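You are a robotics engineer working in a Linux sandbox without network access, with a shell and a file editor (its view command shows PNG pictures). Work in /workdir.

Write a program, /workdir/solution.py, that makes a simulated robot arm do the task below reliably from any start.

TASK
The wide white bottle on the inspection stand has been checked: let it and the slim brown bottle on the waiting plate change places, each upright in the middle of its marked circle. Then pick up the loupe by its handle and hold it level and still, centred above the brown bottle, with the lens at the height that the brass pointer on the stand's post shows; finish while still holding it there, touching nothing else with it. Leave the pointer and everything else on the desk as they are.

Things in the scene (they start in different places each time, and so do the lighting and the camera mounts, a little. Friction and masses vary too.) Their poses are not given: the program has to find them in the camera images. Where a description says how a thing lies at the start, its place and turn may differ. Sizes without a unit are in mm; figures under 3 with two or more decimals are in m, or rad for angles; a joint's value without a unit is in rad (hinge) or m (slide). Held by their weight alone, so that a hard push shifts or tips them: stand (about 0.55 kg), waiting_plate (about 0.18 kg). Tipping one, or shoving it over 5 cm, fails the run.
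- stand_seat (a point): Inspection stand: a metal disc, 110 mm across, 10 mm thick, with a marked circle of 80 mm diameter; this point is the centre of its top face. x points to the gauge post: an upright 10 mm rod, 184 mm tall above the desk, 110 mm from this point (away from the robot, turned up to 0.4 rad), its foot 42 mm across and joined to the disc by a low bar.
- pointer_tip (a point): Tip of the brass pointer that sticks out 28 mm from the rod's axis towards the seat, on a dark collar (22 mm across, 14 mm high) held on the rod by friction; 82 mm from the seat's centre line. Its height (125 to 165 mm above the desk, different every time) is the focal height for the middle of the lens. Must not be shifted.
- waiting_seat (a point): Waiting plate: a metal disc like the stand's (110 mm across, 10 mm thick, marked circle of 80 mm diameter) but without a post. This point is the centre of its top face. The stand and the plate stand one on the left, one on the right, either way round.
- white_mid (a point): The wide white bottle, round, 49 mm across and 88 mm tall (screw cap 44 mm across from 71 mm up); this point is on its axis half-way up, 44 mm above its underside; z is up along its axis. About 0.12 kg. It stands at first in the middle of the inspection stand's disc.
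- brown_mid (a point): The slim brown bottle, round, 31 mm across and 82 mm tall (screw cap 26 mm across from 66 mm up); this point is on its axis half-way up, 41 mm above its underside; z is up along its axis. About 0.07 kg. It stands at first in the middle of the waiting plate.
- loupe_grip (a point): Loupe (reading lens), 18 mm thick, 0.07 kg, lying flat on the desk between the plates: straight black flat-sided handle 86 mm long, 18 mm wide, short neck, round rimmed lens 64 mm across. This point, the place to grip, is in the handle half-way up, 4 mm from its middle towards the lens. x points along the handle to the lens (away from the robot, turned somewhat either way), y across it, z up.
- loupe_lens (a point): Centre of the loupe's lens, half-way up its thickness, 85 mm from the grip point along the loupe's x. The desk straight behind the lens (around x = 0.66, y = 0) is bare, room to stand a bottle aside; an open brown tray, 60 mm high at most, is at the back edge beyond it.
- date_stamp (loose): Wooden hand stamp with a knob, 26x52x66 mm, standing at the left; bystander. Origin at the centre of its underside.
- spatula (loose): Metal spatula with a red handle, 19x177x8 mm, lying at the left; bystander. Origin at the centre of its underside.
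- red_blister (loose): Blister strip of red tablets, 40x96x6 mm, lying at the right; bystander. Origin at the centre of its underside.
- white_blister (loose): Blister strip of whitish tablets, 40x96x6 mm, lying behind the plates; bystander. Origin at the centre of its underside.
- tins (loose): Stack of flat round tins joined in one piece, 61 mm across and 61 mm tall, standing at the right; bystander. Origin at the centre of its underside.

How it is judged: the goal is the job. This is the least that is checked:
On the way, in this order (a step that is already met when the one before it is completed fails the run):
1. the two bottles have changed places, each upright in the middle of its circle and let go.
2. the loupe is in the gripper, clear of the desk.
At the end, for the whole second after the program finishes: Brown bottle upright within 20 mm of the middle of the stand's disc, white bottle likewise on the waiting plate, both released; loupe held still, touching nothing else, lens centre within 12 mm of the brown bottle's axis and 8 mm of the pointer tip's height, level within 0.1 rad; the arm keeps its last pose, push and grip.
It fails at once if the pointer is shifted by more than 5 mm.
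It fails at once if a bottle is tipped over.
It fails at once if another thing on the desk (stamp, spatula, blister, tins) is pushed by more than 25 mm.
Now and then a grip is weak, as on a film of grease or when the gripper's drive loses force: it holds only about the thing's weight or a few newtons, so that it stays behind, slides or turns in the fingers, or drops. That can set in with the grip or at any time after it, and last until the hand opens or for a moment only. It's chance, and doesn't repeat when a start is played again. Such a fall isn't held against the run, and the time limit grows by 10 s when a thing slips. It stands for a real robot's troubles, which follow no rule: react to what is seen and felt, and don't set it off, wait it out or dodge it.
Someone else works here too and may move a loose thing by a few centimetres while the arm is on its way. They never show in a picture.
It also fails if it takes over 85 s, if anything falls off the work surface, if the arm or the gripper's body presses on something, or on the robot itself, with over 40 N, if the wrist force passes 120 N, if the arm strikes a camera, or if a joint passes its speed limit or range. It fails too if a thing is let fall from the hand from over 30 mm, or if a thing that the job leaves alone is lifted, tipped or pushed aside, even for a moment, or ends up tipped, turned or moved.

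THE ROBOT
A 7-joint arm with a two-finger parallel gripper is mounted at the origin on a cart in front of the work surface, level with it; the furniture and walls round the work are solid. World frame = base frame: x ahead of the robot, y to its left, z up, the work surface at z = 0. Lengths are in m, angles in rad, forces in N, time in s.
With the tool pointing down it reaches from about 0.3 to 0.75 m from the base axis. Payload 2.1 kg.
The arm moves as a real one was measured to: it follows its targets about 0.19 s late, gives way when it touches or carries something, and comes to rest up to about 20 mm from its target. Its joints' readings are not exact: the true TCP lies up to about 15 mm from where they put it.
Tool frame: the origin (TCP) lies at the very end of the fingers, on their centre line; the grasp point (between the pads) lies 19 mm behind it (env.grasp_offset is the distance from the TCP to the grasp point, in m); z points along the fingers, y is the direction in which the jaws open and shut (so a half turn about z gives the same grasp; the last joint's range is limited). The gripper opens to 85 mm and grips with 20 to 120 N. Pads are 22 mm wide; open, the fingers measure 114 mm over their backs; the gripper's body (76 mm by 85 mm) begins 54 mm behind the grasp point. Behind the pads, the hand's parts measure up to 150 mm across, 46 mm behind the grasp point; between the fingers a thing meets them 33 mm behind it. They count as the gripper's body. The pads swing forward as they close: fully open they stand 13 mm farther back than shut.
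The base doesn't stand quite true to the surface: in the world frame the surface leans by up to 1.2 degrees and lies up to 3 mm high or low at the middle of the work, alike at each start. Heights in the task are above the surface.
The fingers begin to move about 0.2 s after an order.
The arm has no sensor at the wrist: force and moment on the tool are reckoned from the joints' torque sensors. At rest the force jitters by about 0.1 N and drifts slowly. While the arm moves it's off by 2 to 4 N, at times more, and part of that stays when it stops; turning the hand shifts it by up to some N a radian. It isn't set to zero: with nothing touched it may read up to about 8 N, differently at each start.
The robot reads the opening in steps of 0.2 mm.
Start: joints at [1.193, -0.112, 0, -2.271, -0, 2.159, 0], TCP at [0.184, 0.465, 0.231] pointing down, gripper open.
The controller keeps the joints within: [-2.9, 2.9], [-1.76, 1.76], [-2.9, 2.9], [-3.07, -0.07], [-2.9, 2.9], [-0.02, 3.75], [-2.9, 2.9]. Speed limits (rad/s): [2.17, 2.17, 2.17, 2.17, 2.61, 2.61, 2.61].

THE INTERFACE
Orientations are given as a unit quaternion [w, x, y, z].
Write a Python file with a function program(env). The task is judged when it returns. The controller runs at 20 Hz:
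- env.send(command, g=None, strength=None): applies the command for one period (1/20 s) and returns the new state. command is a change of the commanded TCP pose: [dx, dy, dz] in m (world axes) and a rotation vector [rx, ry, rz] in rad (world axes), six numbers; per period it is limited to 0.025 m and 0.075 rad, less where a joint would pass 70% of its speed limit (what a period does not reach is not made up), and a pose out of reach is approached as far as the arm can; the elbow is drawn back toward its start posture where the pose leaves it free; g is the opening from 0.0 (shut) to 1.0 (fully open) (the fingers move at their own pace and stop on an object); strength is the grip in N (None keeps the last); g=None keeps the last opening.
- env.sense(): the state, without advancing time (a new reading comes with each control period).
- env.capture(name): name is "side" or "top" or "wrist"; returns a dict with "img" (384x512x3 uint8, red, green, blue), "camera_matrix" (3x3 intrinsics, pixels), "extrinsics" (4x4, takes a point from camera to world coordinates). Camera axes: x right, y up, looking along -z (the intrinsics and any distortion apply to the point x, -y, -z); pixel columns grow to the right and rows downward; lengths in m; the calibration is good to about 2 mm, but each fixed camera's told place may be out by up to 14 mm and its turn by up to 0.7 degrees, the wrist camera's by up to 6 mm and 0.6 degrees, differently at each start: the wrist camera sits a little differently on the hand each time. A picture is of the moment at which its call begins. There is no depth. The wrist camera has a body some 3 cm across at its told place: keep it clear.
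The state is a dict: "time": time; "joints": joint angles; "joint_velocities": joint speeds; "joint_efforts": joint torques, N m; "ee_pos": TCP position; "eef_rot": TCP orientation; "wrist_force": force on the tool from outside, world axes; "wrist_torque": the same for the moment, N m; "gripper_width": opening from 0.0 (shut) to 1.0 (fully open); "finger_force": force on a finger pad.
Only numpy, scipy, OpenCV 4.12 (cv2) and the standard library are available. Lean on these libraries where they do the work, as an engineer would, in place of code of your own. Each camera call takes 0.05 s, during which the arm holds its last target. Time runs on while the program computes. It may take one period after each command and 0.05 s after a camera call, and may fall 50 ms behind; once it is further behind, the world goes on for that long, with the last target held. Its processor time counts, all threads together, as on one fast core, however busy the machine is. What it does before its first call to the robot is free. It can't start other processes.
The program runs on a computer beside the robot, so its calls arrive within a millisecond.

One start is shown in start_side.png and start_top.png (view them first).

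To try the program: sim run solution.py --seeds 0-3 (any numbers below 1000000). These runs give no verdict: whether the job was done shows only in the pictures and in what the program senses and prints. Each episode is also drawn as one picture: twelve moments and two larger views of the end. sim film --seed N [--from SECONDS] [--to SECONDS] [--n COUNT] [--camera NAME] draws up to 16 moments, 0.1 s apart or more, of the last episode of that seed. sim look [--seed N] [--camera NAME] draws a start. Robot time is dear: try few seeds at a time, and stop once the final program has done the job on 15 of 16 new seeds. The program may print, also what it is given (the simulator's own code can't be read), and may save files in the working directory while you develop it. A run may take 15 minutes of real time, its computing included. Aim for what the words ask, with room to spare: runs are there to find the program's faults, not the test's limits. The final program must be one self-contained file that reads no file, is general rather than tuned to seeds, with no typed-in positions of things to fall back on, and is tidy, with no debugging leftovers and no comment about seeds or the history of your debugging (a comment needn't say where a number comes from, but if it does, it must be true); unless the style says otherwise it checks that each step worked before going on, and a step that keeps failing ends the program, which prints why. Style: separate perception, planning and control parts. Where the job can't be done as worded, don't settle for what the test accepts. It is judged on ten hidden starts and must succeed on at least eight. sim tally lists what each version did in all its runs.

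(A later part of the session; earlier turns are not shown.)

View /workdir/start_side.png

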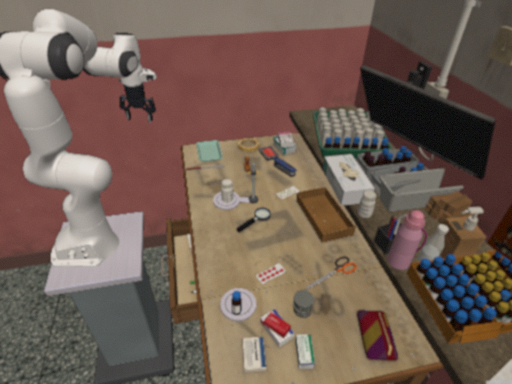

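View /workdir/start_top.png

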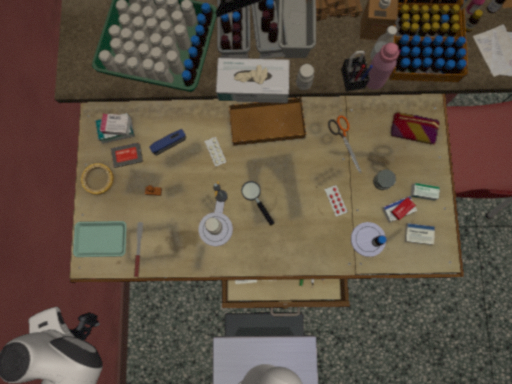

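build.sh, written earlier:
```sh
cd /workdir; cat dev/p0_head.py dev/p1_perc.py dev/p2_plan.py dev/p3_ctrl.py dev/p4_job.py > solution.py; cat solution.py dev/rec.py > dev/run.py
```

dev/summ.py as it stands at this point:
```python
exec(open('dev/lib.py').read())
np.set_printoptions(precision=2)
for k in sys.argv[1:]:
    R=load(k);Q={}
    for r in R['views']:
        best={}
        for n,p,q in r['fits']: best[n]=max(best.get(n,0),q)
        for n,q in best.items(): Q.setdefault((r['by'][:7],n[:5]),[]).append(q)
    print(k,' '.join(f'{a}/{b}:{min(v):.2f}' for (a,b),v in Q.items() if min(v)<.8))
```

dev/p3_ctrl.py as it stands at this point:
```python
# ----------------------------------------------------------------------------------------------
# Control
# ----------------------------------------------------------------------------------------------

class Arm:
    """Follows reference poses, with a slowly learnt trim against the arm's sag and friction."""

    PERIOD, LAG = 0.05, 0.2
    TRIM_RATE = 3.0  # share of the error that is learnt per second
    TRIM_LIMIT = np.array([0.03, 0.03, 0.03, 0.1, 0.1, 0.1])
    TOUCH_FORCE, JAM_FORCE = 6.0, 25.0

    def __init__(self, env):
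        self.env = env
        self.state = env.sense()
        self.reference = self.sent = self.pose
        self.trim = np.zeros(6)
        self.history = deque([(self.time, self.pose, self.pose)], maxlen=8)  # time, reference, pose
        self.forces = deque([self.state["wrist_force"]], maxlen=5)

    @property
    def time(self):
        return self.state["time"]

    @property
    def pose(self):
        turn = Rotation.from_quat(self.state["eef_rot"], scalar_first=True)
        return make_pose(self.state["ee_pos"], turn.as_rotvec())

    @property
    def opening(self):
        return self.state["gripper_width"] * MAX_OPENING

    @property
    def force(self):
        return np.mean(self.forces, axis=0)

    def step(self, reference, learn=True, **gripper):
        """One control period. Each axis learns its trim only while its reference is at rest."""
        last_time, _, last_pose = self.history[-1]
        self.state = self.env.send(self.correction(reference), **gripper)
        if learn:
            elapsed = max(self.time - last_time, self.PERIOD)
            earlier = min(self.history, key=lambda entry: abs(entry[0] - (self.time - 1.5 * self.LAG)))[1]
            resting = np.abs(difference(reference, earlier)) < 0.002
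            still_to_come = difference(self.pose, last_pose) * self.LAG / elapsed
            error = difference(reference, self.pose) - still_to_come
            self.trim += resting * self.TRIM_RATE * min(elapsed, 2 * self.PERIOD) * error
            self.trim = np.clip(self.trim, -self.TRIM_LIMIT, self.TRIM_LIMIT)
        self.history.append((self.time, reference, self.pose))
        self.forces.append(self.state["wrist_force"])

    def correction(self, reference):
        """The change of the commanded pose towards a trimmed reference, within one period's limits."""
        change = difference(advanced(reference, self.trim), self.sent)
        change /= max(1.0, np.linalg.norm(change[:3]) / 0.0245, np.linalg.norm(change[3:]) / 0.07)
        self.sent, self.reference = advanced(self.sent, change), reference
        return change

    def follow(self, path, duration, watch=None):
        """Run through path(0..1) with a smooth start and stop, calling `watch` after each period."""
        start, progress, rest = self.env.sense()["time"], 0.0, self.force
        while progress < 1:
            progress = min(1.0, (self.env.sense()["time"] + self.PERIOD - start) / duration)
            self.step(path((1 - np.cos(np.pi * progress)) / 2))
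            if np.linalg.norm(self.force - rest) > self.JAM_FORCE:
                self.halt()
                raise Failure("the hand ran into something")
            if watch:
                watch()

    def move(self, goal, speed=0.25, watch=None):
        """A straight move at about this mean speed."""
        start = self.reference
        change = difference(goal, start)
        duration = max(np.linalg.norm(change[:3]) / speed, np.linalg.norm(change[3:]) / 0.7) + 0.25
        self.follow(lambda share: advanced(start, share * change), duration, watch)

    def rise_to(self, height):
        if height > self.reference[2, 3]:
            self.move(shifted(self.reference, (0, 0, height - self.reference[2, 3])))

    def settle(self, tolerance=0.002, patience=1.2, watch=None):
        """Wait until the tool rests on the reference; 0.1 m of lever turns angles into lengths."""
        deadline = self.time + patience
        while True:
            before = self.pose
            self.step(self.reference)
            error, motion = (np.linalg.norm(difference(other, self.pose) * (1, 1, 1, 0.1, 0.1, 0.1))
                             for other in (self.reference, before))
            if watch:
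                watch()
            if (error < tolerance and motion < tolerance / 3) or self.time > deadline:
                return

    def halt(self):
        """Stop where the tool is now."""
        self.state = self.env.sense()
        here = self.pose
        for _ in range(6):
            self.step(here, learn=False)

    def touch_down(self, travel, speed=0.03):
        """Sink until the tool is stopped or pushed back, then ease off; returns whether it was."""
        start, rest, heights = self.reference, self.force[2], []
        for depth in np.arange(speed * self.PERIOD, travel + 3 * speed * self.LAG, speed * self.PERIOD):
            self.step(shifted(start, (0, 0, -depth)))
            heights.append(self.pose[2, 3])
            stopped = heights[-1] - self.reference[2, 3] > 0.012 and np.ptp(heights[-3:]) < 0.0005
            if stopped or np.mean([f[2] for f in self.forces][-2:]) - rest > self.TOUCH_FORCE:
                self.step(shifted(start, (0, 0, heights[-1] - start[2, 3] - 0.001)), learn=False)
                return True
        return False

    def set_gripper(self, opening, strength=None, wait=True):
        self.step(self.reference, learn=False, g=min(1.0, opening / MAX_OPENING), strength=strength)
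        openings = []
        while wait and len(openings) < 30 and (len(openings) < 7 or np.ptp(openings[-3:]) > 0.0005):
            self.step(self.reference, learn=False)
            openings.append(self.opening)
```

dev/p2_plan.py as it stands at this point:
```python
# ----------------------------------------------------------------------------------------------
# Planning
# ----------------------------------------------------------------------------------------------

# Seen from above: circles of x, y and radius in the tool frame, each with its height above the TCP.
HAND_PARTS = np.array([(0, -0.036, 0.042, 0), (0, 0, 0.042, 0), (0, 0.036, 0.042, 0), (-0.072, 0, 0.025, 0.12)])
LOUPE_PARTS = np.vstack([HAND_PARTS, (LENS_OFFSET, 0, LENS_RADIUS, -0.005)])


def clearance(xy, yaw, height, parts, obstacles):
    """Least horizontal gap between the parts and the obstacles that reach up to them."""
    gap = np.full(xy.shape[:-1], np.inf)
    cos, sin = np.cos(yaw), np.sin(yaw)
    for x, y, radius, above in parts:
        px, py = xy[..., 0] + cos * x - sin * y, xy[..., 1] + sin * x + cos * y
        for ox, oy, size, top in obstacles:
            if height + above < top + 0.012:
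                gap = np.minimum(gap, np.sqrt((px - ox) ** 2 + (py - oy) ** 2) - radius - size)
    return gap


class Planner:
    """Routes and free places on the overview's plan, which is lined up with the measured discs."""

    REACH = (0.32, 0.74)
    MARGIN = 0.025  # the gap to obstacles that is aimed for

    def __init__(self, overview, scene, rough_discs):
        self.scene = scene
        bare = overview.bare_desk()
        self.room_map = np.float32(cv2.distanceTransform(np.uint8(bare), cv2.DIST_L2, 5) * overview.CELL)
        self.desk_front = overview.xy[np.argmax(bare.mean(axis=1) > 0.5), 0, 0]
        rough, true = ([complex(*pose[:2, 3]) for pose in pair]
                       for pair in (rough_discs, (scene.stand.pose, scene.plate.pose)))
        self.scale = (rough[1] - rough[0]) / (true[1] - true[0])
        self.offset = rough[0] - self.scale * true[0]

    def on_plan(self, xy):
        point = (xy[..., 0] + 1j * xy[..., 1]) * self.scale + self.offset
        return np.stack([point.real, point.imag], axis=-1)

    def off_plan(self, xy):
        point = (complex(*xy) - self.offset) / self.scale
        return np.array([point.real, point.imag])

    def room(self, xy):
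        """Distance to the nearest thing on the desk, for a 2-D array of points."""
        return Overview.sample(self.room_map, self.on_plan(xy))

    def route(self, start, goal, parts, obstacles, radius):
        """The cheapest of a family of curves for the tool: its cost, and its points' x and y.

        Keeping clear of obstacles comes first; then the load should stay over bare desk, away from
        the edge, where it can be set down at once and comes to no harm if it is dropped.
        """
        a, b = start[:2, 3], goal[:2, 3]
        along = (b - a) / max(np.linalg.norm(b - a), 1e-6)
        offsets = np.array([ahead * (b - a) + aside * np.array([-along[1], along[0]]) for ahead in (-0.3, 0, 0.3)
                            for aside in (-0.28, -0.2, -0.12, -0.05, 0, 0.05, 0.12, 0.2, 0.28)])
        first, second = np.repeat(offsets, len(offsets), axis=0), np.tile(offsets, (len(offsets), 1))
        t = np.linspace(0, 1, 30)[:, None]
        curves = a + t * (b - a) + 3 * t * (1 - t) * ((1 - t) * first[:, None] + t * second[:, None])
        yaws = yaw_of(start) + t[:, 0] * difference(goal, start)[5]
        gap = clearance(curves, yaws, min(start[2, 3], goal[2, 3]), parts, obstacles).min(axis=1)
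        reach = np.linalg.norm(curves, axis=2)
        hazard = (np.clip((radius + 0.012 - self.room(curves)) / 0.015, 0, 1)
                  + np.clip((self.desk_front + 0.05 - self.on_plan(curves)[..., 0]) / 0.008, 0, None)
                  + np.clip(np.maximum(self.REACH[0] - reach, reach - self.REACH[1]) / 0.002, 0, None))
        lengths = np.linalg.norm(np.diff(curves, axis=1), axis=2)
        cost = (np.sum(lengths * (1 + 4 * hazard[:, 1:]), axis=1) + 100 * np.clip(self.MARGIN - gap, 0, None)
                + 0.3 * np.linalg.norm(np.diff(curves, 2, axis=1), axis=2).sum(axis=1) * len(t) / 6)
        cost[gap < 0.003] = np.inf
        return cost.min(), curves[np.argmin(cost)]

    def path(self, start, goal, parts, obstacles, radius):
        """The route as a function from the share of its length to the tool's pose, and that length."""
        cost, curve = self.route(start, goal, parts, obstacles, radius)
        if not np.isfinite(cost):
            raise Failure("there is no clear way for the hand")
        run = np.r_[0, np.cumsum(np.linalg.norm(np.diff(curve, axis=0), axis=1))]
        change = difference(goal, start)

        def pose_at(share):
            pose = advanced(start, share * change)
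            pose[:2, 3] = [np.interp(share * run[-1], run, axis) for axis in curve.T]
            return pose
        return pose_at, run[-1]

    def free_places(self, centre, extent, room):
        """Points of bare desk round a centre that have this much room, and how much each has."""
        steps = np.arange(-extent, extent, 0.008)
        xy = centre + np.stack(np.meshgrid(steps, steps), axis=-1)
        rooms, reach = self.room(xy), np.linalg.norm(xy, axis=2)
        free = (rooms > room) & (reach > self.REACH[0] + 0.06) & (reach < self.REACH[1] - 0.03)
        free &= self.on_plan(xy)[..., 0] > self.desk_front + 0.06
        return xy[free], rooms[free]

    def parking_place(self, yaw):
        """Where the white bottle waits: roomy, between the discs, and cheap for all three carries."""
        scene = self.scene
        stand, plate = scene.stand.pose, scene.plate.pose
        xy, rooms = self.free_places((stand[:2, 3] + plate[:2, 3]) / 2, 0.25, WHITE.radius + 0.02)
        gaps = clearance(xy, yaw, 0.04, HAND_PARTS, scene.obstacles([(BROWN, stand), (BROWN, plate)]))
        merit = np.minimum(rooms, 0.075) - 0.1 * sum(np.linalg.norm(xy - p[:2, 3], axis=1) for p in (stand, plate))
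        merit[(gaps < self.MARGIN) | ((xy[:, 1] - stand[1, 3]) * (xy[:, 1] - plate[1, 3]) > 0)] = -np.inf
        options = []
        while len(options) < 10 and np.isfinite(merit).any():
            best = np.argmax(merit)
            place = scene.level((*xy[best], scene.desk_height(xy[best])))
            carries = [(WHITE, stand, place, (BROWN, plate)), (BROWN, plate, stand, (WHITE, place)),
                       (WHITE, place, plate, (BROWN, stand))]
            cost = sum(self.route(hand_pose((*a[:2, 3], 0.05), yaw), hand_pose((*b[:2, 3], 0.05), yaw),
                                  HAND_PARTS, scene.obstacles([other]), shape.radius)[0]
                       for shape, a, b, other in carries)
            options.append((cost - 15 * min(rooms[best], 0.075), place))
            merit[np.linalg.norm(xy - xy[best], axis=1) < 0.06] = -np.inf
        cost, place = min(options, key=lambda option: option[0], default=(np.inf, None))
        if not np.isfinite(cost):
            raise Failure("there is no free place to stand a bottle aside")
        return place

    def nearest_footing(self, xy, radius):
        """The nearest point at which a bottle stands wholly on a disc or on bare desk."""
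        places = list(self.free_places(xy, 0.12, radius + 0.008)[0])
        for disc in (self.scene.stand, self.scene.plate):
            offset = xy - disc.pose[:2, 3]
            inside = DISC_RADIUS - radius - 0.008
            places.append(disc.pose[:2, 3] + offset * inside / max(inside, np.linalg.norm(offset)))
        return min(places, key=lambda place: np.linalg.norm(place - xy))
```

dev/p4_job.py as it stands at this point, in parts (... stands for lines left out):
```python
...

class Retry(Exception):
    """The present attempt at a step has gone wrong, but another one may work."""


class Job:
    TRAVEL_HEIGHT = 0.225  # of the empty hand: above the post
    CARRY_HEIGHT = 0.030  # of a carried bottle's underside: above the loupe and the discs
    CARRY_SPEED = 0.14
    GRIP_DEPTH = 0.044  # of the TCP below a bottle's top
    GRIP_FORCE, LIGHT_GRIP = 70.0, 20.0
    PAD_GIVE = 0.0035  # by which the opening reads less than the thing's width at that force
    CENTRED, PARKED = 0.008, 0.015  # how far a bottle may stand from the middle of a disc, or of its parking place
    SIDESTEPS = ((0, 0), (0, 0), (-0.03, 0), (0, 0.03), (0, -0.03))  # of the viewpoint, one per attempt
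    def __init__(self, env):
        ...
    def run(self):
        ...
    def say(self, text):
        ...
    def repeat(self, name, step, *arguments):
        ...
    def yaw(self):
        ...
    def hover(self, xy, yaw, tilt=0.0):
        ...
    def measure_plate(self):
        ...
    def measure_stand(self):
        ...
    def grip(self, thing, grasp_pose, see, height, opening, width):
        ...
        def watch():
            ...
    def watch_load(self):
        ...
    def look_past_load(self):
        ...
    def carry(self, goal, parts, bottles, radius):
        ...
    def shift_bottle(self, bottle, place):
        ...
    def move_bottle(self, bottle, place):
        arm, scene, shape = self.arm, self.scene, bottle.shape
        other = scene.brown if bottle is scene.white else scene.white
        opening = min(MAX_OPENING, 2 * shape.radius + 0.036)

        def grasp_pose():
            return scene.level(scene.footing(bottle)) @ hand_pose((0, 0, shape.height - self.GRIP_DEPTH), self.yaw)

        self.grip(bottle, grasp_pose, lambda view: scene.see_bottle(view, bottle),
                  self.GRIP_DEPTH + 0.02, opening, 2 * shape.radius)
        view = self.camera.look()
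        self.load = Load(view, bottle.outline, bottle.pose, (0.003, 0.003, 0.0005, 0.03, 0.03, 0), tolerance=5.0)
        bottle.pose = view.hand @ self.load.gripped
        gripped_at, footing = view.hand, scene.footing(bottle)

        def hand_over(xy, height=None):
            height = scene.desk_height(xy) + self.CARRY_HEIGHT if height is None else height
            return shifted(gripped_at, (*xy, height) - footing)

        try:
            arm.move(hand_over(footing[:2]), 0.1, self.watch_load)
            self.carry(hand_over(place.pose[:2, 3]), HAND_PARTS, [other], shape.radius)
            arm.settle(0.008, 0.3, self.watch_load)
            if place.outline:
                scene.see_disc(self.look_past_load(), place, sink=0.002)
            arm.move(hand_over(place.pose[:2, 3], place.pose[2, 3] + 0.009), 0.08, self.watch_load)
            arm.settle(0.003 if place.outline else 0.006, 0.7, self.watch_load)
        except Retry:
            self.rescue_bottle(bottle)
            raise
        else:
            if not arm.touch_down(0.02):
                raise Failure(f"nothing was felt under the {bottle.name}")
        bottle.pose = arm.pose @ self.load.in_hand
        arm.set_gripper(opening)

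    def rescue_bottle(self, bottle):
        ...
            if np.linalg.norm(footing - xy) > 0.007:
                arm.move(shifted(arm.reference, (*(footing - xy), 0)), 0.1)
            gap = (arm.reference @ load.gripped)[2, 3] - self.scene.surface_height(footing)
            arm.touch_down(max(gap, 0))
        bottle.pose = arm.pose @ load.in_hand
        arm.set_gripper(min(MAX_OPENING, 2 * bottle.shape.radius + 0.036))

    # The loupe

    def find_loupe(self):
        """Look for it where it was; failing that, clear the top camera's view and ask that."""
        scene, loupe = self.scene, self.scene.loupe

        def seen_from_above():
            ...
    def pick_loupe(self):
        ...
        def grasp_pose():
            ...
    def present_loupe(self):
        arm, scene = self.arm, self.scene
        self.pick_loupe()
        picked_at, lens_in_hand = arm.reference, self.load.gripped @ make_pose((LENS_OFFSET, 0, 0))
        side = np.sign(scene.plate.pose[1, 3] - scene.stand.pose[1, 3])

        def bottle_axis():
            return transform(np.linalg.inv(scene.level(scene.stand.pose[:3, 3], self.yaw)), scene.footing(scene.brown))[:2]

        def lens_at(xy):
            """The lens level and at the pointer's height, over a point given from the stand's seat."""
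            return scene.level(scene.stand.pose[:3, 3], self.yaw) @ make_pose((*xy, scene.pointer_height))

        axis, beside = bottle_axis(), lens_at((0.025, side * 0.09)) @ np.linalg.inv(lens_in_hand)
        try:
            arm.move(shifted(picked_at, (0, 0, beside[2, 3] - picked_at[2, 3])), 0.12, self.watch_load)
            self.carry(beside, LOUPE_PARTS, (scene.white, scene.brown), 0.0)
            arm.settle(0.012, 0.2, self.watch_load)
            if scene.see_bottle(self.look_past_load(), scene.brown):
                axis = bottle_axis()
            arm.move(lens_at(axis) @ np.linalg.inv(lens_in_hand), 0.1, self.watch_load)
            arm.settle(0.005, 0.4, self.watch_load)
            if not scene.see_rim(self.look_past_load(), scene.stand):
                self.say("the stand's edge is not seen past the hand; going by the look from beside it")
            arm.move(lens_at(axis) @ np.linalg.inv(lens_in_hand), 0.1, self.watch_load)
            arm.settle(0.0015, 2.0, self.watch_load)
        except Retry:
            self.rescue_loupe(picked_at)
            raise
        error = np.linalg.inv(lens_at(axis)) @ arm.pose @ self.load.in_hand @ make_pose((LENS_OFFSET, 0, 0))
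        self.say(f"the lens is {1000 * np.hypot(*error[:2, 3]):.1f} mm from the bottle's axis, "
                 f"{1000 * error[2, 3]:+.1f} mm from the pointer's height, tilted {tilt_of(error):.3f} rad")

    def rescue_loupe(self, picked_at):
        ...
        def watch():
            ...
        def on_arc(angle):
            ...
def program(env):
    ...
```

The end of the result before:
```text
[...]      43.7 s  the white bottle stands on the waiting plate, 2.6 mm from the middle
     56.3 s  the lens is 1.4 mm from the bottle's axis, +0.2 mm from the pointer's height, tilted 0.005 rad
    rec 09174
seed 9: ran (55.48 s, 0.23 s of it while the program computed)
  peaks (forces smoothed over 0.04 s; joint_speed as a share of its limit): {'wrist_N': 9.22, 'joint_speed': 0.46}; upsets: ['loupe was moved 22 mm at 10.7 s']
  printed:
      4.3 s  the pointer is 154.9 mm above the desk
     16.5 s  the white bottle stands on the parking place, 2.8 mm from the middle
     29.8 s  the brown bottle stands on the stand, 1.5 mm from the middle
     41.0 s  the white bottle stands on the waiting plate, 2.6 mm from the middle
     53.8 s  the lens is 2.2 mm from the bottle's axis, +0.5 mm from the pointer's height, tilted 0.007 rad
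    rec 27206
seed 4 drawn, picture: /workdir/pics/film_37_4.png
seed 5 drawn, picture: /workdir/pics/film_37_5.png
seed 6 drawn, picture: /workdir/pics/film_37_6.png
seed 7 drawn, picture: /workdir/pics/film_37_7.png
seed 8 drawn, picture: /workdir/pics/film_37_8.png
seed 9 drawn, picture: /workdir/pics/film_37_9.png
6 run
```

```bash
cd /workdir; python3 - <<'E'
exec(open('dev/ed.py').read())
s=open('dev/valid.py').read()
s=sub(s,"        sc=7","""        c=v0.fit(lambda e:cylinder_edges(e,0,.011,-.007,.007,DARK_INSIDE,(10,4,10)),ptr,(.005,0,.005,0,0,0) if name=='side' else (.005,.005,0,0,0,0),(2,2));txt+=f"(collar {(np.linalg.inv(ptr)@c.pose)[:3,3]*1e3}) "
        sc=7""")
open('dev/valid.py','w').write(s)
E
K="51108 08445 51819 02742 09174 27206"; python3 dev/valid.py $K; python3 dev/summ.py $K;  python3 - <<'E'
exec(open('dev/lib.py').read())
for k,t in(('51108',35),('08445',21),('02742',20.7)): R=load(k);print();steps(R,t-1.2,t+2.2,3)
# lowest underside during carries
for k in "51108 08445 51819 02742 09174 27206".split():
    R=load(k);e=[(s['ee_pos'][2]-ref[2,3])*1e3 for (ref,s,_),(r0,_,_) in zip(R['steps'][6:],R['steps']) if s['finger_force']>30 and flat_distance(ref,r0)>.03 and ref[2,3]<.1];print(k,round(min(e),1),round(max(e),1))
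E
```

View /tmp/a.png

```text
51108 side lens-want [ 4.  -0.   0.9] q0.95 (collar [-1.5  0.  -3. ]) top lens-want [4.3 1.1 0. ] q0.45 (collar [-0.8 -1.8  0. ]) 
08445 side lens-want [-1.8  0.  -3.2] q1.00 (collar [ 0.3  0.  -3.1]) top lens-want [-1.8  0.7  0. ] q0.74 (collar [ 0.5 -1.8  0. ]) 
51819 side lens-want [ 1.3 -0.   0.7] q1.00 (collar [-0.3  0.  -0.9]) top lens-want [3.2 1.9 0. ] q0.65 (collar [-1.4 -1.2  0. ]) 
02742 side lens-want [-1.9  0.  -3.7] q1.00 (collar [-0.4  0.  -1.7]) top lens-want [-2.8  0.4  0. ] q0.74 (collar [-1.1 -2.1  0. ]) 
09174 side lens-want [5.2 0.  2.3] q1.00 (collar [ 2.3 -0.  -0.8]) top lens-want [1.7 3.9 0. ] q0.12 (collar [ 0.7 -0.2  0. ]) 
27206 side lens-want [-5.6 -0.  -1. ] q0.91 (collar [ 0.6  0.  -2.8]) top lens-want [-4.5  4.   0. ] q0.74 (collar [-1.6 -0.7  0. ]) 
51108 hover/disc_:0.80 grip/disc_:0.77 shift_b/disc_:0.78
08445 hover/point:0.77 grip/disc_:0.80 shift_b/disc_:0.65
51819 hover/point:0.79 grip/disc_:0.77 shift_b/disc_:0.77
02742 hover/disc_:0.80 hover/point:0.75 grip/disc_:0.76 shift_b/disc_:0.56
09174 hover/disc_:0.80 hover/point:0.79 grip/disc_:0.78 shift_b/disc_:0.73
27206 hover/stand:0.79 hover/point:0.73 grip/disc_:0.77 shift_b/disc_:0.71

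33.98 [436.7 151.   53.2] [ 2.5  0.9  3.4  1.1 -2.1  1.7] [1.1 1.3 1.9] [-3.9  3.9 -1.5] 85.0 0.0
34.28 [436.6 150.9  52.9] [ 2.4  0.8  3.2  0.6 -1.7  0.4] [-1.   0.6 -1. ] [-4.1  4.7 -1. ] 85.0 0.0
34.53 [434.7 150.2  50.9] [ 0.5  0.1  1.1 -1.2  3.   0.3] [-1.2  0.6 -1.3] [-4.   4.  -1.6] 85.0 0.0
34.68 [433.9 149.9  50. ] [-0.3 -0.2  0.2 -1.7  4.2  0.2] [-1.2  0.6 -1.3] [-3.4  4.4 -0.4] 79.5 0.0
34.83 [433.7 149.9  49.8] [-0.4 -0.2  0.  -1.8  4.5  0.2] [-1.2  0.6 -1.3] [-3.5  4.3 -1.4] 58.8 0.0
34.98 [434.8 150.2  51.2] [ 0.6  0.1  1.4 -0.6  0.9  0.2] [-1.2  0.6 -1.3] [-2.5  5.1 -3. ] 45.4 71.5
35.23 [434.  149.9  50.2] [-0.3 -0.2 -4.8 -1.2  2.6  0.3] [-0.9  0.7 -1.2] [-3.2  3.9 -1.1] 48.3 3.5
35.43 [433.9 149.9  50.1] [-0.  0.  0.  0.  0. -0.] [-0.9  0.7 -1.2] [-3.   3.7 -1.5] 48.3 2.5
35.58 [433.9 149.9  50.1] [ 0.   0.   0.   0.  -0.  -0.1] [-0.9  0.7 -1.2] [-3.3  4.  -1.5] 48.3 2.5
35.73 [433.9 149.9  50. ] [-0.   0.   4.4 -0.   0.2 -0. ] [-0.9  0.7 -1.5] [-3.2  4.2 -0.6] 48.3 2.5
35.88 [434.  149.9  48.2] [ 0.1  0.   7.1  0.1 -0.6 -0.1] [-0.9  0.7 -1.5] [-4.2  5.6  0.4] 48.3 2.3
36.03 [433.7 149.9  43.8] [-0.2 -0.   7.2 -0.1 -0.6 -0.1] [-0.7  0.7 -1.5] [-2.7  5.8 -1.5] 48.0 1.5
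36.18 [433.4 149.8  38.7] [-0.5 -0.1  6.6 -0.3 -0.2  0.1] [-0.3  0.9 -1.5] [-2.9  4.4 -0.2] 47.3 2.9
36.33 [433.3 149.8  34. ] [-0.7 -0.1  3.4 -0.1 -0.6  0.2] [-0.2  0.9 -1.5] [-3.1  4.8 -0.1] 47.5 2.5
36.48 [433.4 149.8  32.2] [-0.6 -0.1  1.5  0.1 -1.3  0.1] [-0.2  0.9 -1.5] [-2.9  4.  -0.5] 53.4 0.0
36.63 [432.6 149.5  31. ] [-1.3 -0.4  0.4 -0.8  1.1  0.1] [-0.2  0.9 -1.5] [-2.8  4.3  0.5] 74.6 0.0
36.78 [432.4 149.4  30.4] [-1.6 -0.5 -0.2 -1.1  2.   0.1] [-0.2  0.9 -1.5] [-2.9  4.7 -1.2] 85.0 0.0
36.98 [432.3 149.4  30.3] [-1.6 -0.5 -0.9 -1.2  2.2  0.1] [ 0.   0.9 -1.3] [-2.6  4.7 -1. ] 85.0 0.0

19.82 [527.  353.6  85.2] [-2.1 -3.2 25.  -0.8  2.  -0.7] [0.6 2.9 5. ] [ 4.1 -6.2 -1.3] 66.9 0.0
20.12 [525.6 355.9  60.1] [-2.5 -1.5  3.9 -1.   5.2  3.8] [3.9 3.2 5. ] [ 4.8 -4.5  0.5] 66.9 0.0
20.37 [527.5 356.3  59.4] [-0.6 -1.2  3.3 -0.4 -0.4  3.1] [3.7 4.  3. ] [ 2.3 -5.8 -1.5] 66.9 0.0
20.67 [528.  356.7  59.6] [-0.1 -0.8  3.5 -1.1 -2.   2. ] [ 3.4  4.5 -0.5] [ 4.5 -6.1 -0.3] 66.9 0.0
20.97 [527.3 356.6  56.3] [-0.8 -0.9  0.2 -3.  -0.2  1.9] [4.5 5.3 0.3] [ 3.1 -5.6  0.5] 66.9 0.0
21.17 [528.2 356.5  55.8] [ 0.1 -1.  -0.3 -2.7 -1.5  1.2] [4.5 5.3 0.3] [ 5.5 -6.9  0.3] 66.9 0.0
21.32 [529.1 356.7  56.5] [ 1.  -0.8  0.3 -2.5 -3.3  1. ] [4.5 5.3 0.3] [ 5.4 -5.6 -0.2] 54.0 0.0
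21.47 [529.4 356.7  56.6] [ 1.3 -0.8  0.5 -3.4 -4.4  1.4] [4.5 5.3 0.3] [ 5.4 -4.7  0.5] 31.5 0.0
21.62 [530.5 357.3  57.5] [ 2.4 -0.2  1.4 -2.9 -7.1  1.7] [4.5 5.3 0.3] [ 4.6 -6.2 -1.2] 27.3 68.9
21.92 [531.  357.5  57.6] [ 0.1  0.1  0.1  0.3 -0.  -0.4] [2.7 5.3 0.1] [ 3.7 -4.2 -2.7] 28.6 28.6
22.07 [531.2 357.3  57.6] [ 0.3 -0.1  0.1 -0.4 -0.6 -0.6] [2.7 5.3 0.1] [ 4.3 -5.5 -1.1] 28.6 28.6
22.22 [531.2 357.3  57.6] [ 0.3 -0.1  1.6 -1.5 -1.3 -0.1] [ 2.7  5.3 -0.2] [ 4.1 -4.7 -1.3] 28.6 28.7
22.37 [531.2 357.3  57.5] [ 0.3 -0.1  6.  -2.  -1.8 -0.1] [ 2.6  5.3 -0.2] [ 4.6 -4.7  1.1] 28.6 28.7
22.52 [532.1 357.1  57. ] [ 1.2 -0.3 10.  -0.7 -3.7 -1.7] [ 1.6  5.5 -0.2] [ 2.5 -5.7  2.3] 28.6 28.7
22.67 [532.2 357.1  55.2] [ 1.2 -0.3 12.6  0.1 -3.3 -3.1] [ 1.   5.7 -0.2] [ 4.1 -4.6  3.7] 28.7 28.7
22.82 [531.9 357.2  51.3] [ 1.  -0.2 10.2 -0.1 -2.6 -3. ] [ 0.9  5.7 -0.2] [ 3.5 -5.2  2.3] 28.7 28.7
22.97 [531.1 357.2  47.2] [ 0.1 -0.2  6.2 -0.9 -0.4 -3.1] [ 0.9  5.7 -0.2] [ 4.  -4.1  0.7] 34.8 0.0
23.12 [529.3 357.2  42.3] [-1.7 -0.2  1.2 -3.   4.3 -2.8] [ 0.9  5.7 -0.2] [ 2.9 -5.4  0.3] 56.8 0.0

19.68 [447.2 190.6  56.7] [-0.3 -1.9  2.7 -0.7  3.  -0.6] [4.7 3.8 3.8] [-1.3 -5.5  1.9] 66.9 0.0
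19.98 [447.9 193.8  57.5] [ 0.5  1.3  3.5 -0.6 -1.5  1.1] [3.7 1.4 0.2] [-0.9 -7.1  0.6] 66.9 0.0
20.28 [448.4 191.5  55.9] [ 0.9 -0.9  1.8 -1.9 -0.2 -3. ] [ 2.8  2.8 -1.2] [ 2.3 -6.  -0.5] 66.9 0.0
20.53 [448.1 192.1  53.8] [ 0.6 -0.4 -0.3 -1.7  0.  -1.9] [ 2.5  3.3 -0.8] [ 0.4 -6.3  2.4] 66.9 0.0
20.68 [447.7 193.1  53.7] [ 0.2  0.7 -0.4 -1.9 -0.3  0.6] [ 2.5  3.3 -0.8] [-0.  -7.1  1.5] 61.2 0.0
20.83 [447.7 193.3  53.6] [ 0.2  0.8 -0.4 -2.6 -0.6  1.5] [ 2.5  3.3 -0.8] [-0.1 -6.9  1.7] 39.0 0.0
20.98 [448.6 193.4  54.3] [ 1.1  0.9  0.2 -2.6 -3.   1.4] [ 2.5  3.3 -0.8] [-0.7 -6.8  0.4] 27.4 69.0
21.23 [448.6 193.2  53.9] [ 0.8  0.5 -5.2 -3.  -2.5  1.4] [ 1.9  3.  -0.6] [-1.4 -7.6  1.3] 29.2 16.5
21.43 [448.5 193.2  53.9] [ 0.  -0.  -0.  -0.3 -0.1  0.1] [ 1.9  3.  -0.6] [-1.4 -7.3  1.9] 29.2 15.5
21.58 [448.5 193.2  53.9] [-0.  -0.  -0.  -1.  -0.4  0.7] [ 1.9  3.  -0.6] [-1.2 -6.9  2.1] 29.2 15.5
21.73 [448.5 193.2  53.9] [ 0.   0.   4.5 -1.7 -0.8  1.2] [ 1.9  2.9 -0.9] [-1.  -6.7  1.8] 29.2 15.4
21.88 [449.1 193.4  52.9] [ 0.5  0.1  8.  -1.1 -2.6  1.2] [ 1.4  2.8 -0.9] [ 1.  -7.1  2.3] 29.2 15.2
22.03 [449.4 193.3  49.6] [ 0.9  0.   9.2 -0.2 -3.5  0.6] [ 0.8  2.8 -0.9] [-0.1 -6.2  2.5] 29.2 15.8
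22.18 [449.1 193.3  45. ] [ 0.6  0.1  7.6  0.2 -2.5  0.8] [ 0.7  2.8 -0.9] [-1.3 -6.2  1.9] 29.4 15.5
22.33 [448.5 193.4  40.6] [-0.1  0.1  3.2  0.1 -0.8  1.4] [ 0.7  2.8 -0.9] [ 1.1 -6.8  3.9] 29.4 15.5
22.48 [447.2 192.7  37.9] [-1.3 -0.5  0.5 -2.1  3.3  1.5] [ 0.7  2.8 -0.9] [ 1.6 -7.   1.2] 50.1 0.0
22.63 [447.  192.4  37. ] [-1.6 -0.8 -0.4 -3.1  4.2  1.5] [ 0.7  2.8 -0.9] [ 1.  -4.7  1.1] 66.9 0.0
22.88 [447.  192.2  37. ] [-1.5 -1.  -0.4 -3.9  3.8  1.6] [ 0.7  2.8 -0.9] [ 1.6 -5.   0.9] 66.9 0.0
51108 -7.4 5.7
08445 -6.1 6.1
51819 -6.3 7.0
02742 -7.2 6.0
09174 -10.0 9.3
27206 -8.7 7.5
```

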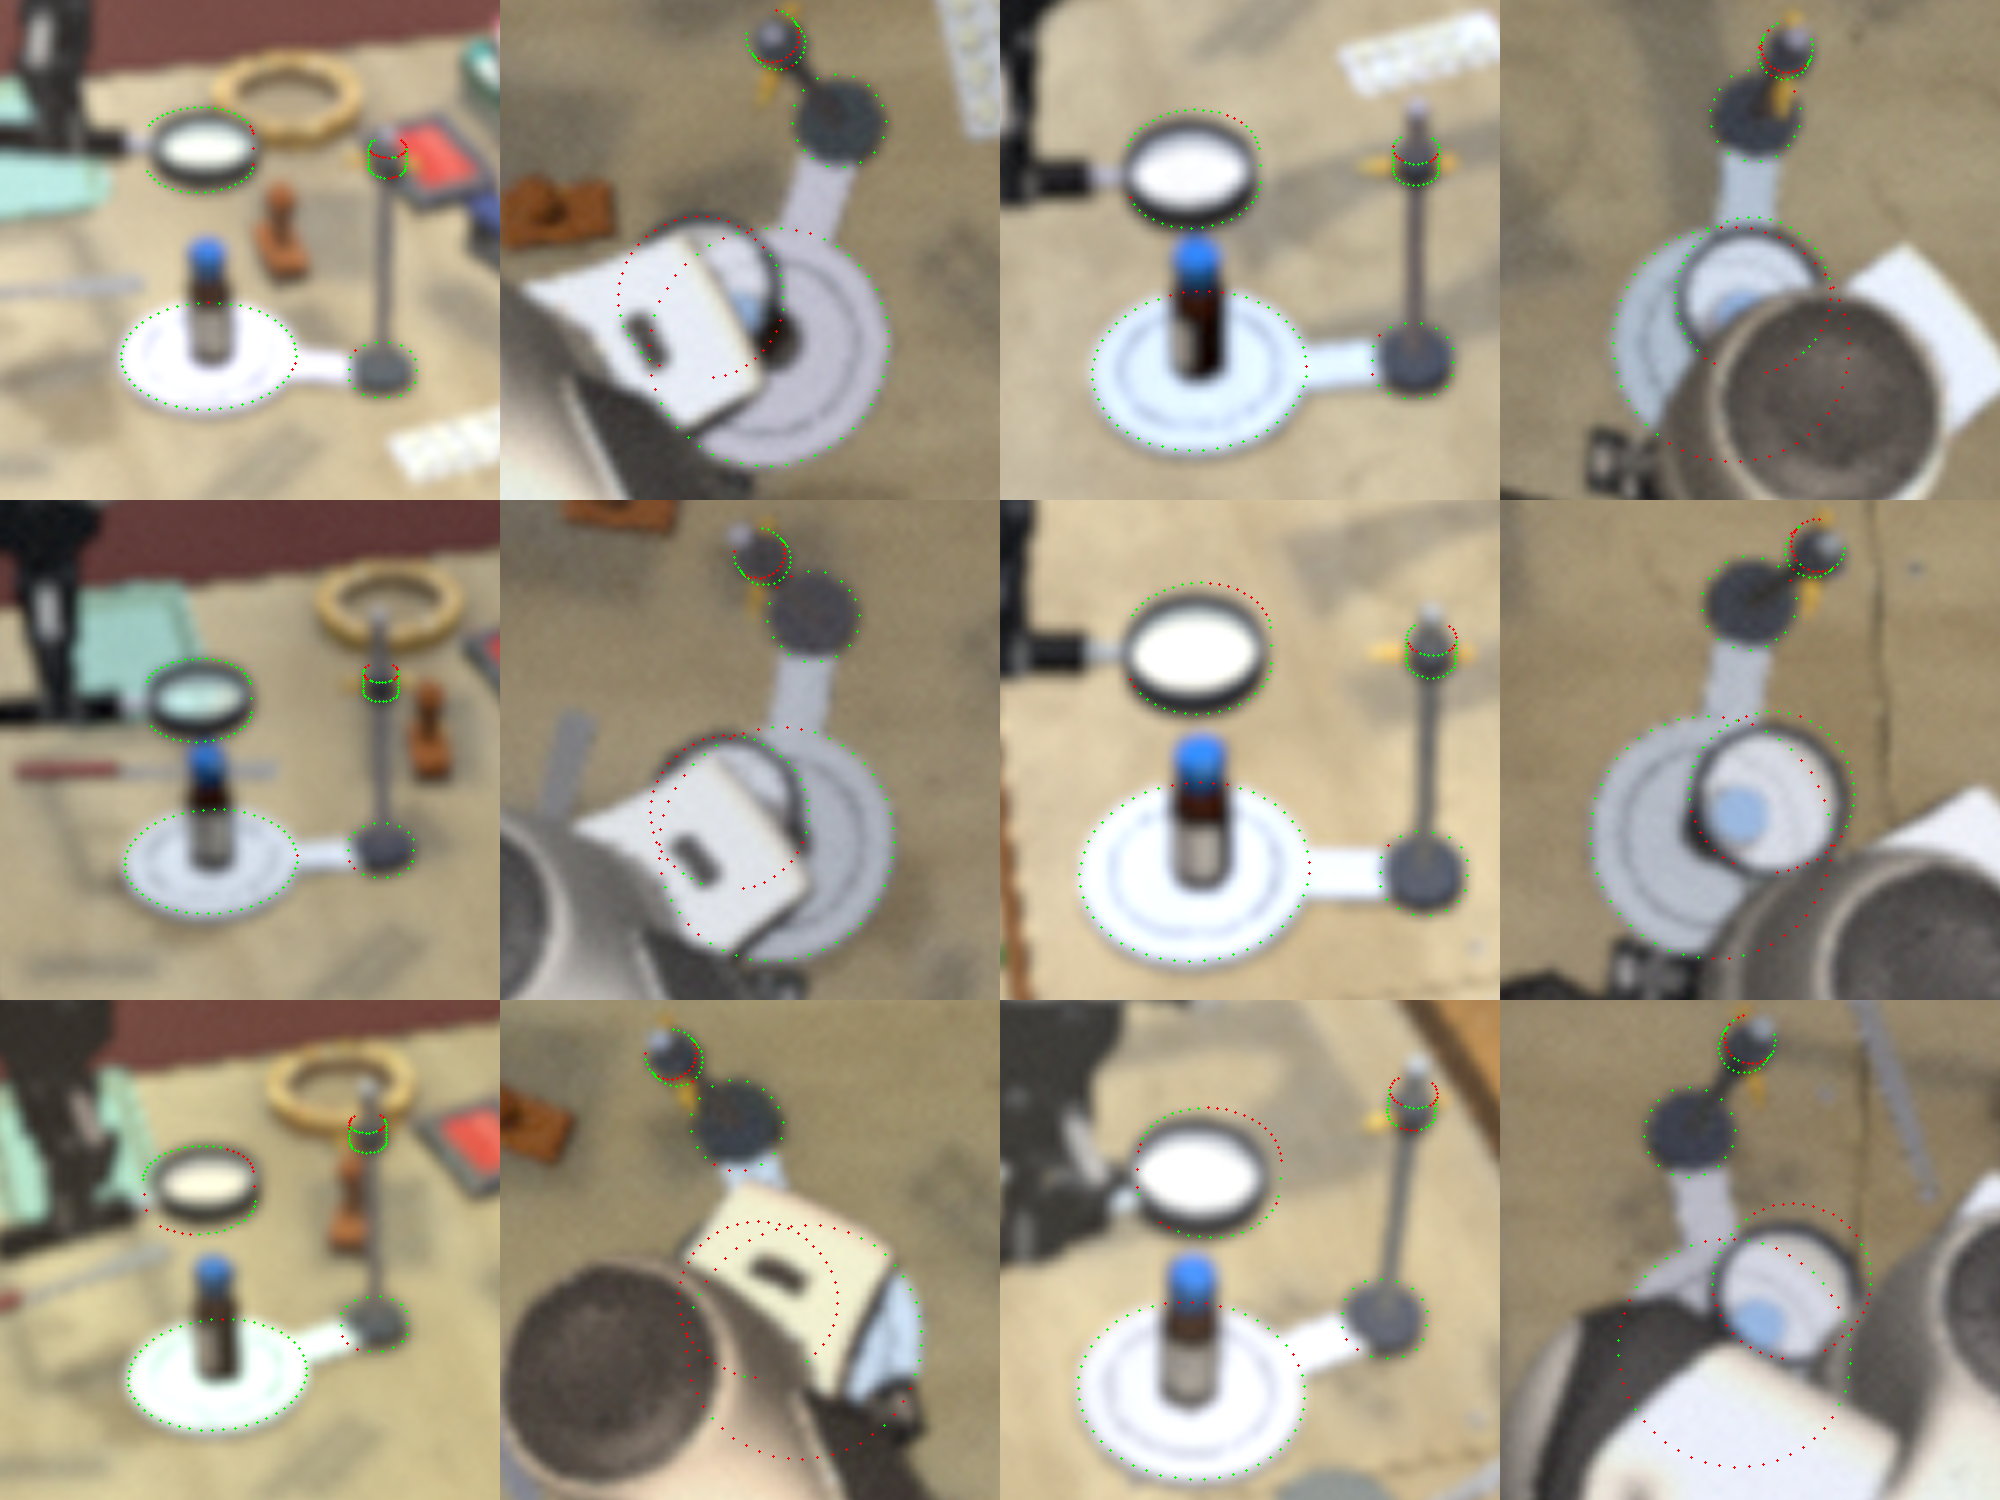

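```bash
cd /workdir; python3 - <<'E'
exec(open('dev/lib.py').read())
im=np.full((1200,1800,3),255,np.uint8)
for j,k in enumerate(('09174','27206','51819')):
    R=load(k);t=np.array([s['time'] for _,s,_ in R['steps']]);P=np.array([s['ee_pos'] for _,s,_ in R['steps']]);Q=np.array([r[:3,3] for r,_,_ in R['steps']]);TR=np.array([x for _,_,x in R['steps']])
    E=np.array([P[:,i]-np.interp(t-.17,t,Q[:,i]) for i in range(3)]).T
    y0=200+400*j;X=lambda t:(t-15)*60
    for v in(-10,0,10): cv2.line(im,(0,y0-v*10),(1800,y0-v*10),(200,200,200))
    for i,c in((0,(0,0,255)),(2,(255,0,0))): cv2.polylines(im,[np.int32(np.c_[X(t),y0-E[:,i]*1e4])],False,c,2)
    cv2.polylines(im,[np.int32(np.c_[X(t),y0-TR[:,2]*1e4])],False,(255,200,0),1)
    for i,c in((0,(150,150,255)),(1,(0,200,0)),(2,(0,0,0))): cv2.polylines(im,[np.int32(np.c_[X(t),y0-(Q[:,i]-(.5,0,0)[i])*600])],False,c,1)
cv2.imwrite('/tmp/a.png',im)
E
```

View /tmp/a.png

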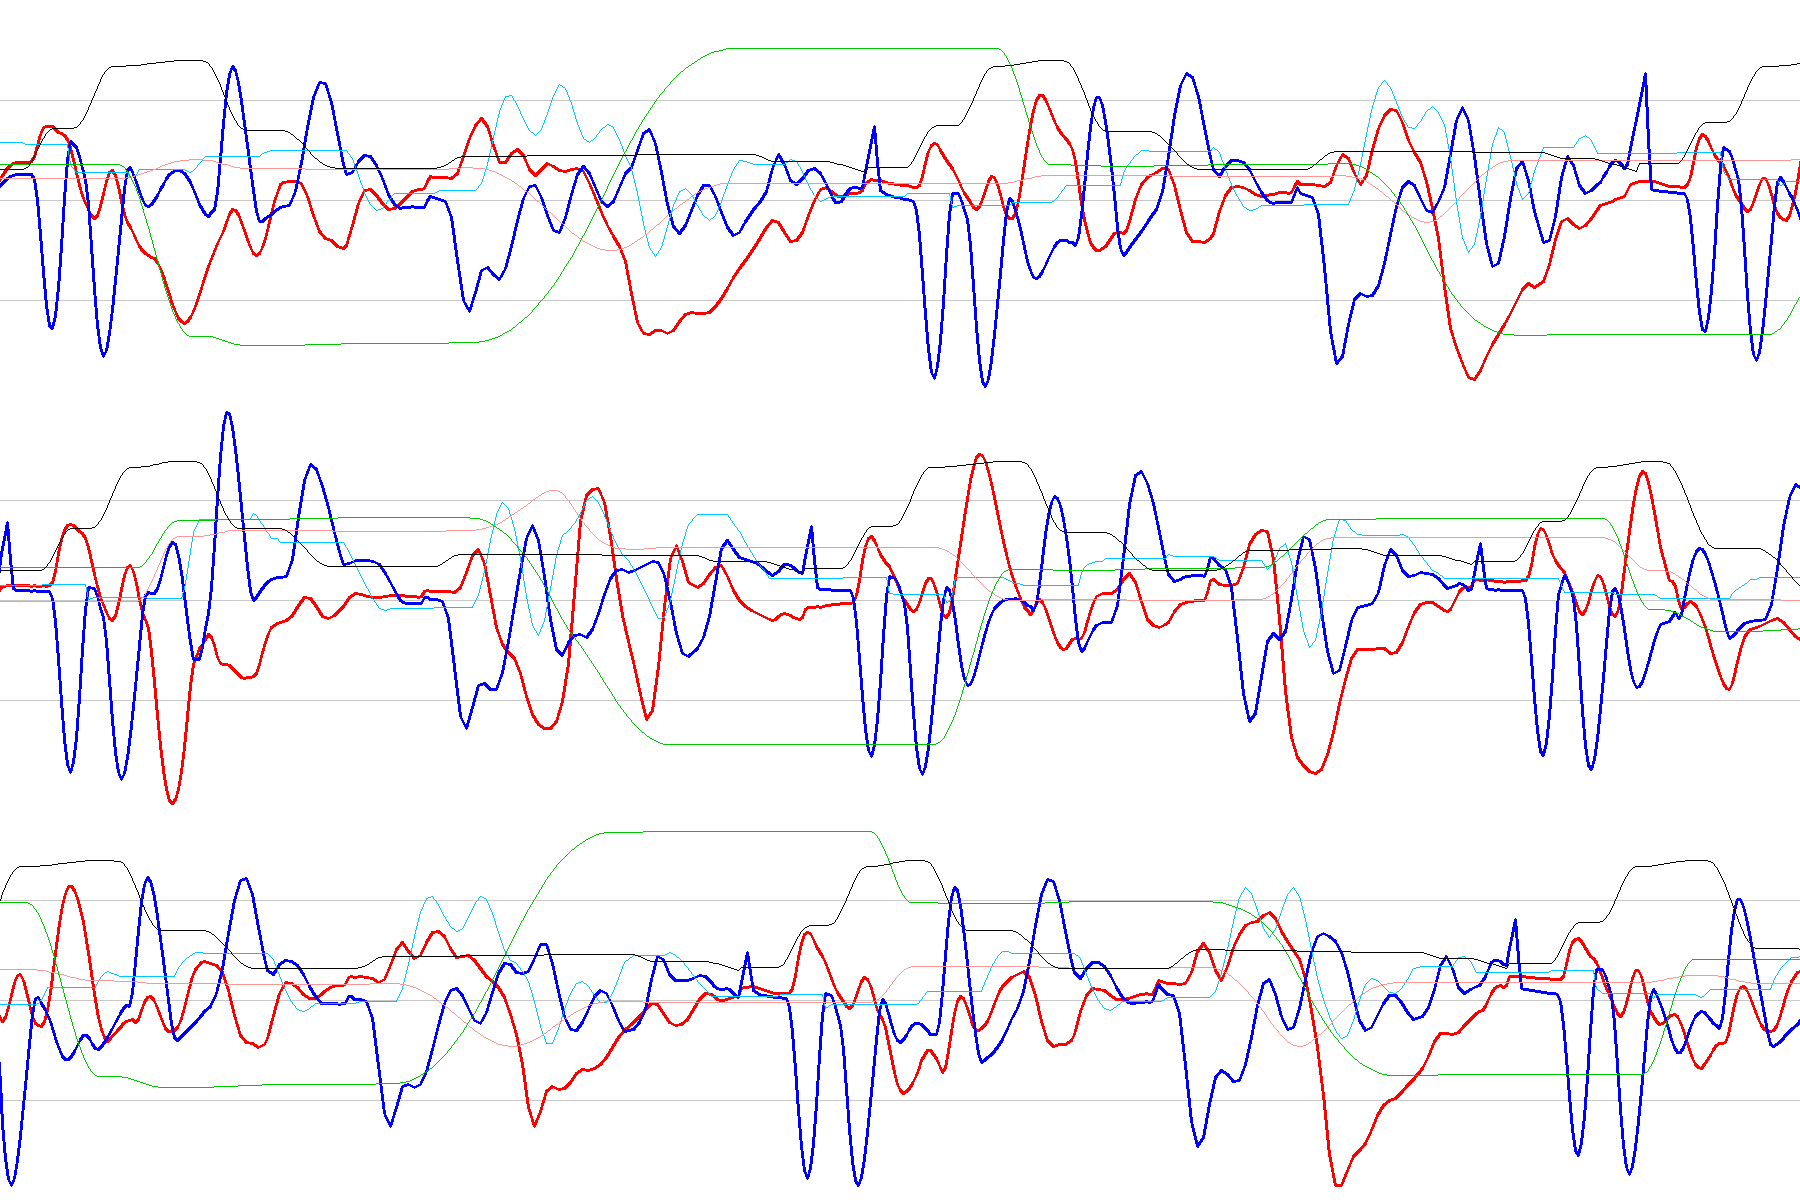

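```bash
cd /workdir; python3 - <<'E'
exec(open('dev/ed.py').read())
s=open('dev/p3_ctrl.py').read()
s=sub(s,"TRIM_RATE = 3.0","TRIM_RATE = 2.0")
s=between(s,"        last_time, _, last_pose","    def correction",'''        self.state = self.env.send(self.correction(reference), **gripper)
        if learn:
            elapsed = min(self.time - self.history[-1][0], 2 * self.PERIOD)
            earlier = min(self.history, key=lambda entry: abs(entry[0] - (self.time - 1.5 * self.LAG)))[1]
            resting = np.abs(difference(reference, earlier)) < 0.002
            self.trim += resting * self.TRIM_RATE * elapsed * difference(reference, self.pose)
            self.trim = np.clip(self.trim, -self.TRIM_LIMIT, self.TRIM_LIMIT)
        self.history.append((self.time, reference))
        self.forces.append(self.state["wrist_force"])

''')
s=sub(s,"deque([(self.time, self.pose, self.pose)], maxlen=8)  # time, reference, pose","deque([(self.time, self.reference)], maxlen=8)")
s=between(s,"    def touch_down","    def set_gripper",'''    def touch_down(self, lowest, speed=0.03):
        """Sink until the tool is stopped or pushed back, or has come down to `lowest`; then ease off."""
        start, rest, heights = self.reference, self.force[2], []
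        for depth in np.arange(0, start[2, 3] - lowest + 0.015, speed * self.PERIOD)[1:]:
            self.step(shifted(start, (0, 0, -depth)))
            heights.append(self.pose[2, 3])
            stopped = heights[-1] - self.reference[2, 3] > 0.012 and np.ptp(heights[-3:]) < 0.0005
            pushed = np.mean([force[2] for force in self.forces][-2:]) - rest > self.TOUCH_FORCE
            if stopped or pushed or heights[-1] < lowest:
                break
        self.step(shifted(start, (0, 0, self.pose[2, 3] - start[2, 3] - 0.001)), learn=False)

''')
open('dev/p3_ctrl.py','w').write(s)
s=open('dev/p2_plan.py').read()
s=sub(s,"MARGIN = 0.025","MARGIN = 0.03")
open('dev/p2_plan.py','w').write(s)
s=open('dev/p4_job.py').read()
s=sub(s,"CARRY_HEIGHT = 0.030","CARRY_HEIGHT = 0.032")
s=between(s,"            self.rescue_bottle(bottle)\n","    # The loupe",'''            self.steady_bottle(bottle)
            self.set_down(bottle, opening)
            raise
        self.set_down(bottle, opening)

    def steady_bottle(self, bottle):
        """The grip is failing: stop, over the nearest place where the bottle can stand."""
        arm = self.arm
        arm.halt()
        xy = (arm.pose @ self.load.in_hand)[:2, 3]
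        shift = self.planner.nearest_footing(xy, bottle.shape.radius) - xy
        if self.still_holding(bottle) and np.linalg.norm(shift) > 0.007:
            arm.move(shifted(arm.reference, (*shift, 0)), 0.1)

    def still_holding(self, bottle):
        return self.arm.opening > 2 * (bottle.shape.cap_radius - self.PAD_GIVE)

    def set_down(self, bottle, opening):
        """Lower the bottle until it stands, and let go. A weak grip feels nothing, so the travel is bounded."""
        arm = self.arm
        underside = (arm.reference @ self.load.gripped)[:3, 3]
        gap = underside[2] - self.scene.surface_height(underside[:2])
        if self.still_holding(bottle) and gap > 0.004:
            arm.touch_down(arm.reference[2, 3] - gap - 0.004)
        bottle.pose = arm.pose @ self.load.in_hand
        arm.set_gripper(opening)

''')
s=sub(s,'''        self.say(f"the lens is''','''        self.axis = axis
        self.say(f"the lens is''') if 0 else s
open('dev/p4_job.py','w').write(s)
s=open('dev/valid.py').read()
s=sub(s,"        want=st1@","        bb=v.fit(cap,st1,(.01,0,0,0,0,0),(3,2,2));B=(np.linalg.inv(st1)@bb.pose)[:3,3] if name=='side' else B\n        want=st1@")
open('dev/valid.py','w').write(s)
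E
sh dev/build.sh; sim run dev/run.py --seeds 10-17 | grep -v drawn
```

```text
seed 10: ran (63.18 s, 0.57 s of it while the program computed)
  peaks (forces smoothed over 0.04 s; joint_speed as a share of its limit): {'wrist_N': 9.9, 'joint_speed': 0.4}
  printed:
      5.2 s  the pointer is 155.6 mm above the desk
     11.4 s  moving the white bottle to the parking place: the grip has lost its force
     19.8 s  the white bottle stands on the parking place, 4.2 mm from the middle
     26.4 s  moving the brown bottle to the stand: the grip has lost its force
     35.5 s  the brown bottle stands on the stand, 4.5 mm from the middle
     47.8 s  the white bottle stands on the waiting plate, 2.0 mm from the middle
     61.4 s  the lens is 0.8 mm from the bottle's axis, -1.2 mm from the pointer's height, tilted 0.001 rad
    rec 53734
seed 11: ran (54.58 s, 0.28 s of it while the program computed)
  peaks (forces smoothed over 0.04 s; joint_speed as a share of its limit): {'wrist_N': 9.69, 'joint_speed': 0.48}
  printed:
      5.2 s  the pointer is 148.2 mm above the desk
     16.9 s  the white bottle stands on the parking place, 4.1 mm from the middle
     29.8 s  the brown bottle stands on the stand, 2.6 mm from the middle
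     41.1 s  the white bottle stands on the waiting plate, 3.4 mm from the middle
     53.0 s  the lens is 1.3 mm from the bottle's axis, -0.1 mm from the pointer's height, tilted 0.001 rad
    rec 88639
seed 12: ran (60.19 s, 0.59 s of it while the program computed)
  peaks (forces smoothed over 0.04 s; joint_speed as a share of its limit): {'wrist_N': 9.61, 'joint_speed': 0.56}
  printed:
      5.0 s  the pointer is 164.6 mm above the desk
     17.9 s  the white bottle stands on the parking place, 4.8 mm from the middle
     31.3 s  the brown bottle stands on the stand, 2.9 mm from the middle
     43.4 s  the white bottle stands on the waiting plate, 2.7 mm from the middle
     58.5 s  the lens is 1.4 mm from the bottle's axis, +1.1 mm from the pointer's height, tilted 0.006 rad
    rec 30914
seed 13: ran (62.76 s, 0.41 s of it while the program computed)
  peaks (forces smoothed over 0.04 s; joint_speed as a share of its limit): {'wrist_N': 8.33, 'joint_speed': 0.5}; upsets: ['loupe was moved 32 mm at 3.6 s']
  printed:
      4.5 s  the pointer is 130.8 mm above the desk
     15.6 s  the white bottle stands on the parking place, 3.0 mm from the middle
     28.9 s  the brown bottle stands on the stand, 1.9 mm from the middle
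     41.7 s  the white bottle stands on the waiting plate, 2.0 mm from the middle
     49.2 s  holding the loupe over the brown bottle: the grip has lost its force
     61.2 s  the lens is 0.9 mm from the bottle's axis, +1.1 mm from the pointer's height, tilted 0.002 rad
    rec 68661
seed 14: ran (68.18 s, 0.62 s of it while the program computed)
  peaks (forces smoothed over 0.04 s; joint_speed as a share of its limit): {'wrist_N': 9.79, 'joint_speed': 0.45}
  printed:
      4.2 s  the pointer is 152.0 mm above the desk
     16.5 s  the white bottle stands on the parking place, 5.2 mm from the middle
     29.8 s  the brown bottle stands on the stand, 3.6 mm from the middle
     41.2 s  the white bottle stands on the waiting plate, 4.3 mm from the middle
     52.8 s  holding the loupe over the brown bottle: the grip has lost its force
     66.6 s  the lens is 1.6 mm from the bottle's axis, -0.4 mm from the pointer's height, tilted 0.002 rad
    rec 08759
seed 15: ran (59.09 s, 0.49 s of it while the program computed)
  peaks (forces smoothed over 0.04 s; joint_speed as a share of its limit): {'wrist_N': 8.16, 'joint_speed': 0.39}
  printed:
      5.6 s  the pointer is 136.6 mm above the desk
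     18.2 s  the white bottle stands on the parking place, 5.1 mm from the middle
     32.8 s  the brown bottle stands on the stand, 2.9 mm from the middle
     45.1 s  the white bottle stands on the waiting plate, 4.9 mm from the middle
     57.5 s  the lens is 1.1 mm from the bottle's axis, +0.3 mm from the pointer's height, tilted 0.002 rad
    rec 04495
seed 16: ran (56.7 s, 0.1 s of it while the program computed)
  peaks (forces smoothed over 0.04 s; joint_speed as a share of its limit): {'wrist_N': 9.28, 'joint_speed': 0.57}; upsets: ['loupe was moved 20 mm at 3.9 s']
  printed:
      4.7 s  the pointer is 134.0 mm above the desk
     17.4 s  the white bottle stands on the parking place, 4.6 mm from the middle
     30.6 s  the brown bottle stands on the stand, 3.4 mm from the middle
     42.1 s  the white bottle stands on the waiting plate, 2.9 mm from the middle
     55.1 s  the lens is 1.5 mm from the bottle's axis, +0.7 mm from the pointer's height, tilted 0.006 rad
    rec 24879
seed 17: ran (58.33 s, 0.38 s of it while the program computed)
  peaks (forces smoothed over 0.04 s; joint_speed as a share of its limit): {'wrist_N': 7.9, 'joint_speed': 0.45}
  printed:
      5.0 s  the pointer is 151.9 mm above the desk
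     11.3 s  moving the white bottle to the parking place: the grip has lost its force
     18.3 s  the white bottle stands on the parking place, 4.7 mm from the middle
     32.2 s  the brown bottle stands on the stand, 4.3 mm from the middle
     45.0 s  the white bottle stands on the waiting plate, 5.6 mm from the middle
     56.7 s  the lens is 0.7 mm from the bottle's axis, +0.3 mm from the pointer's height, tilted 0.003 rad
    rec 83948
8 run
```

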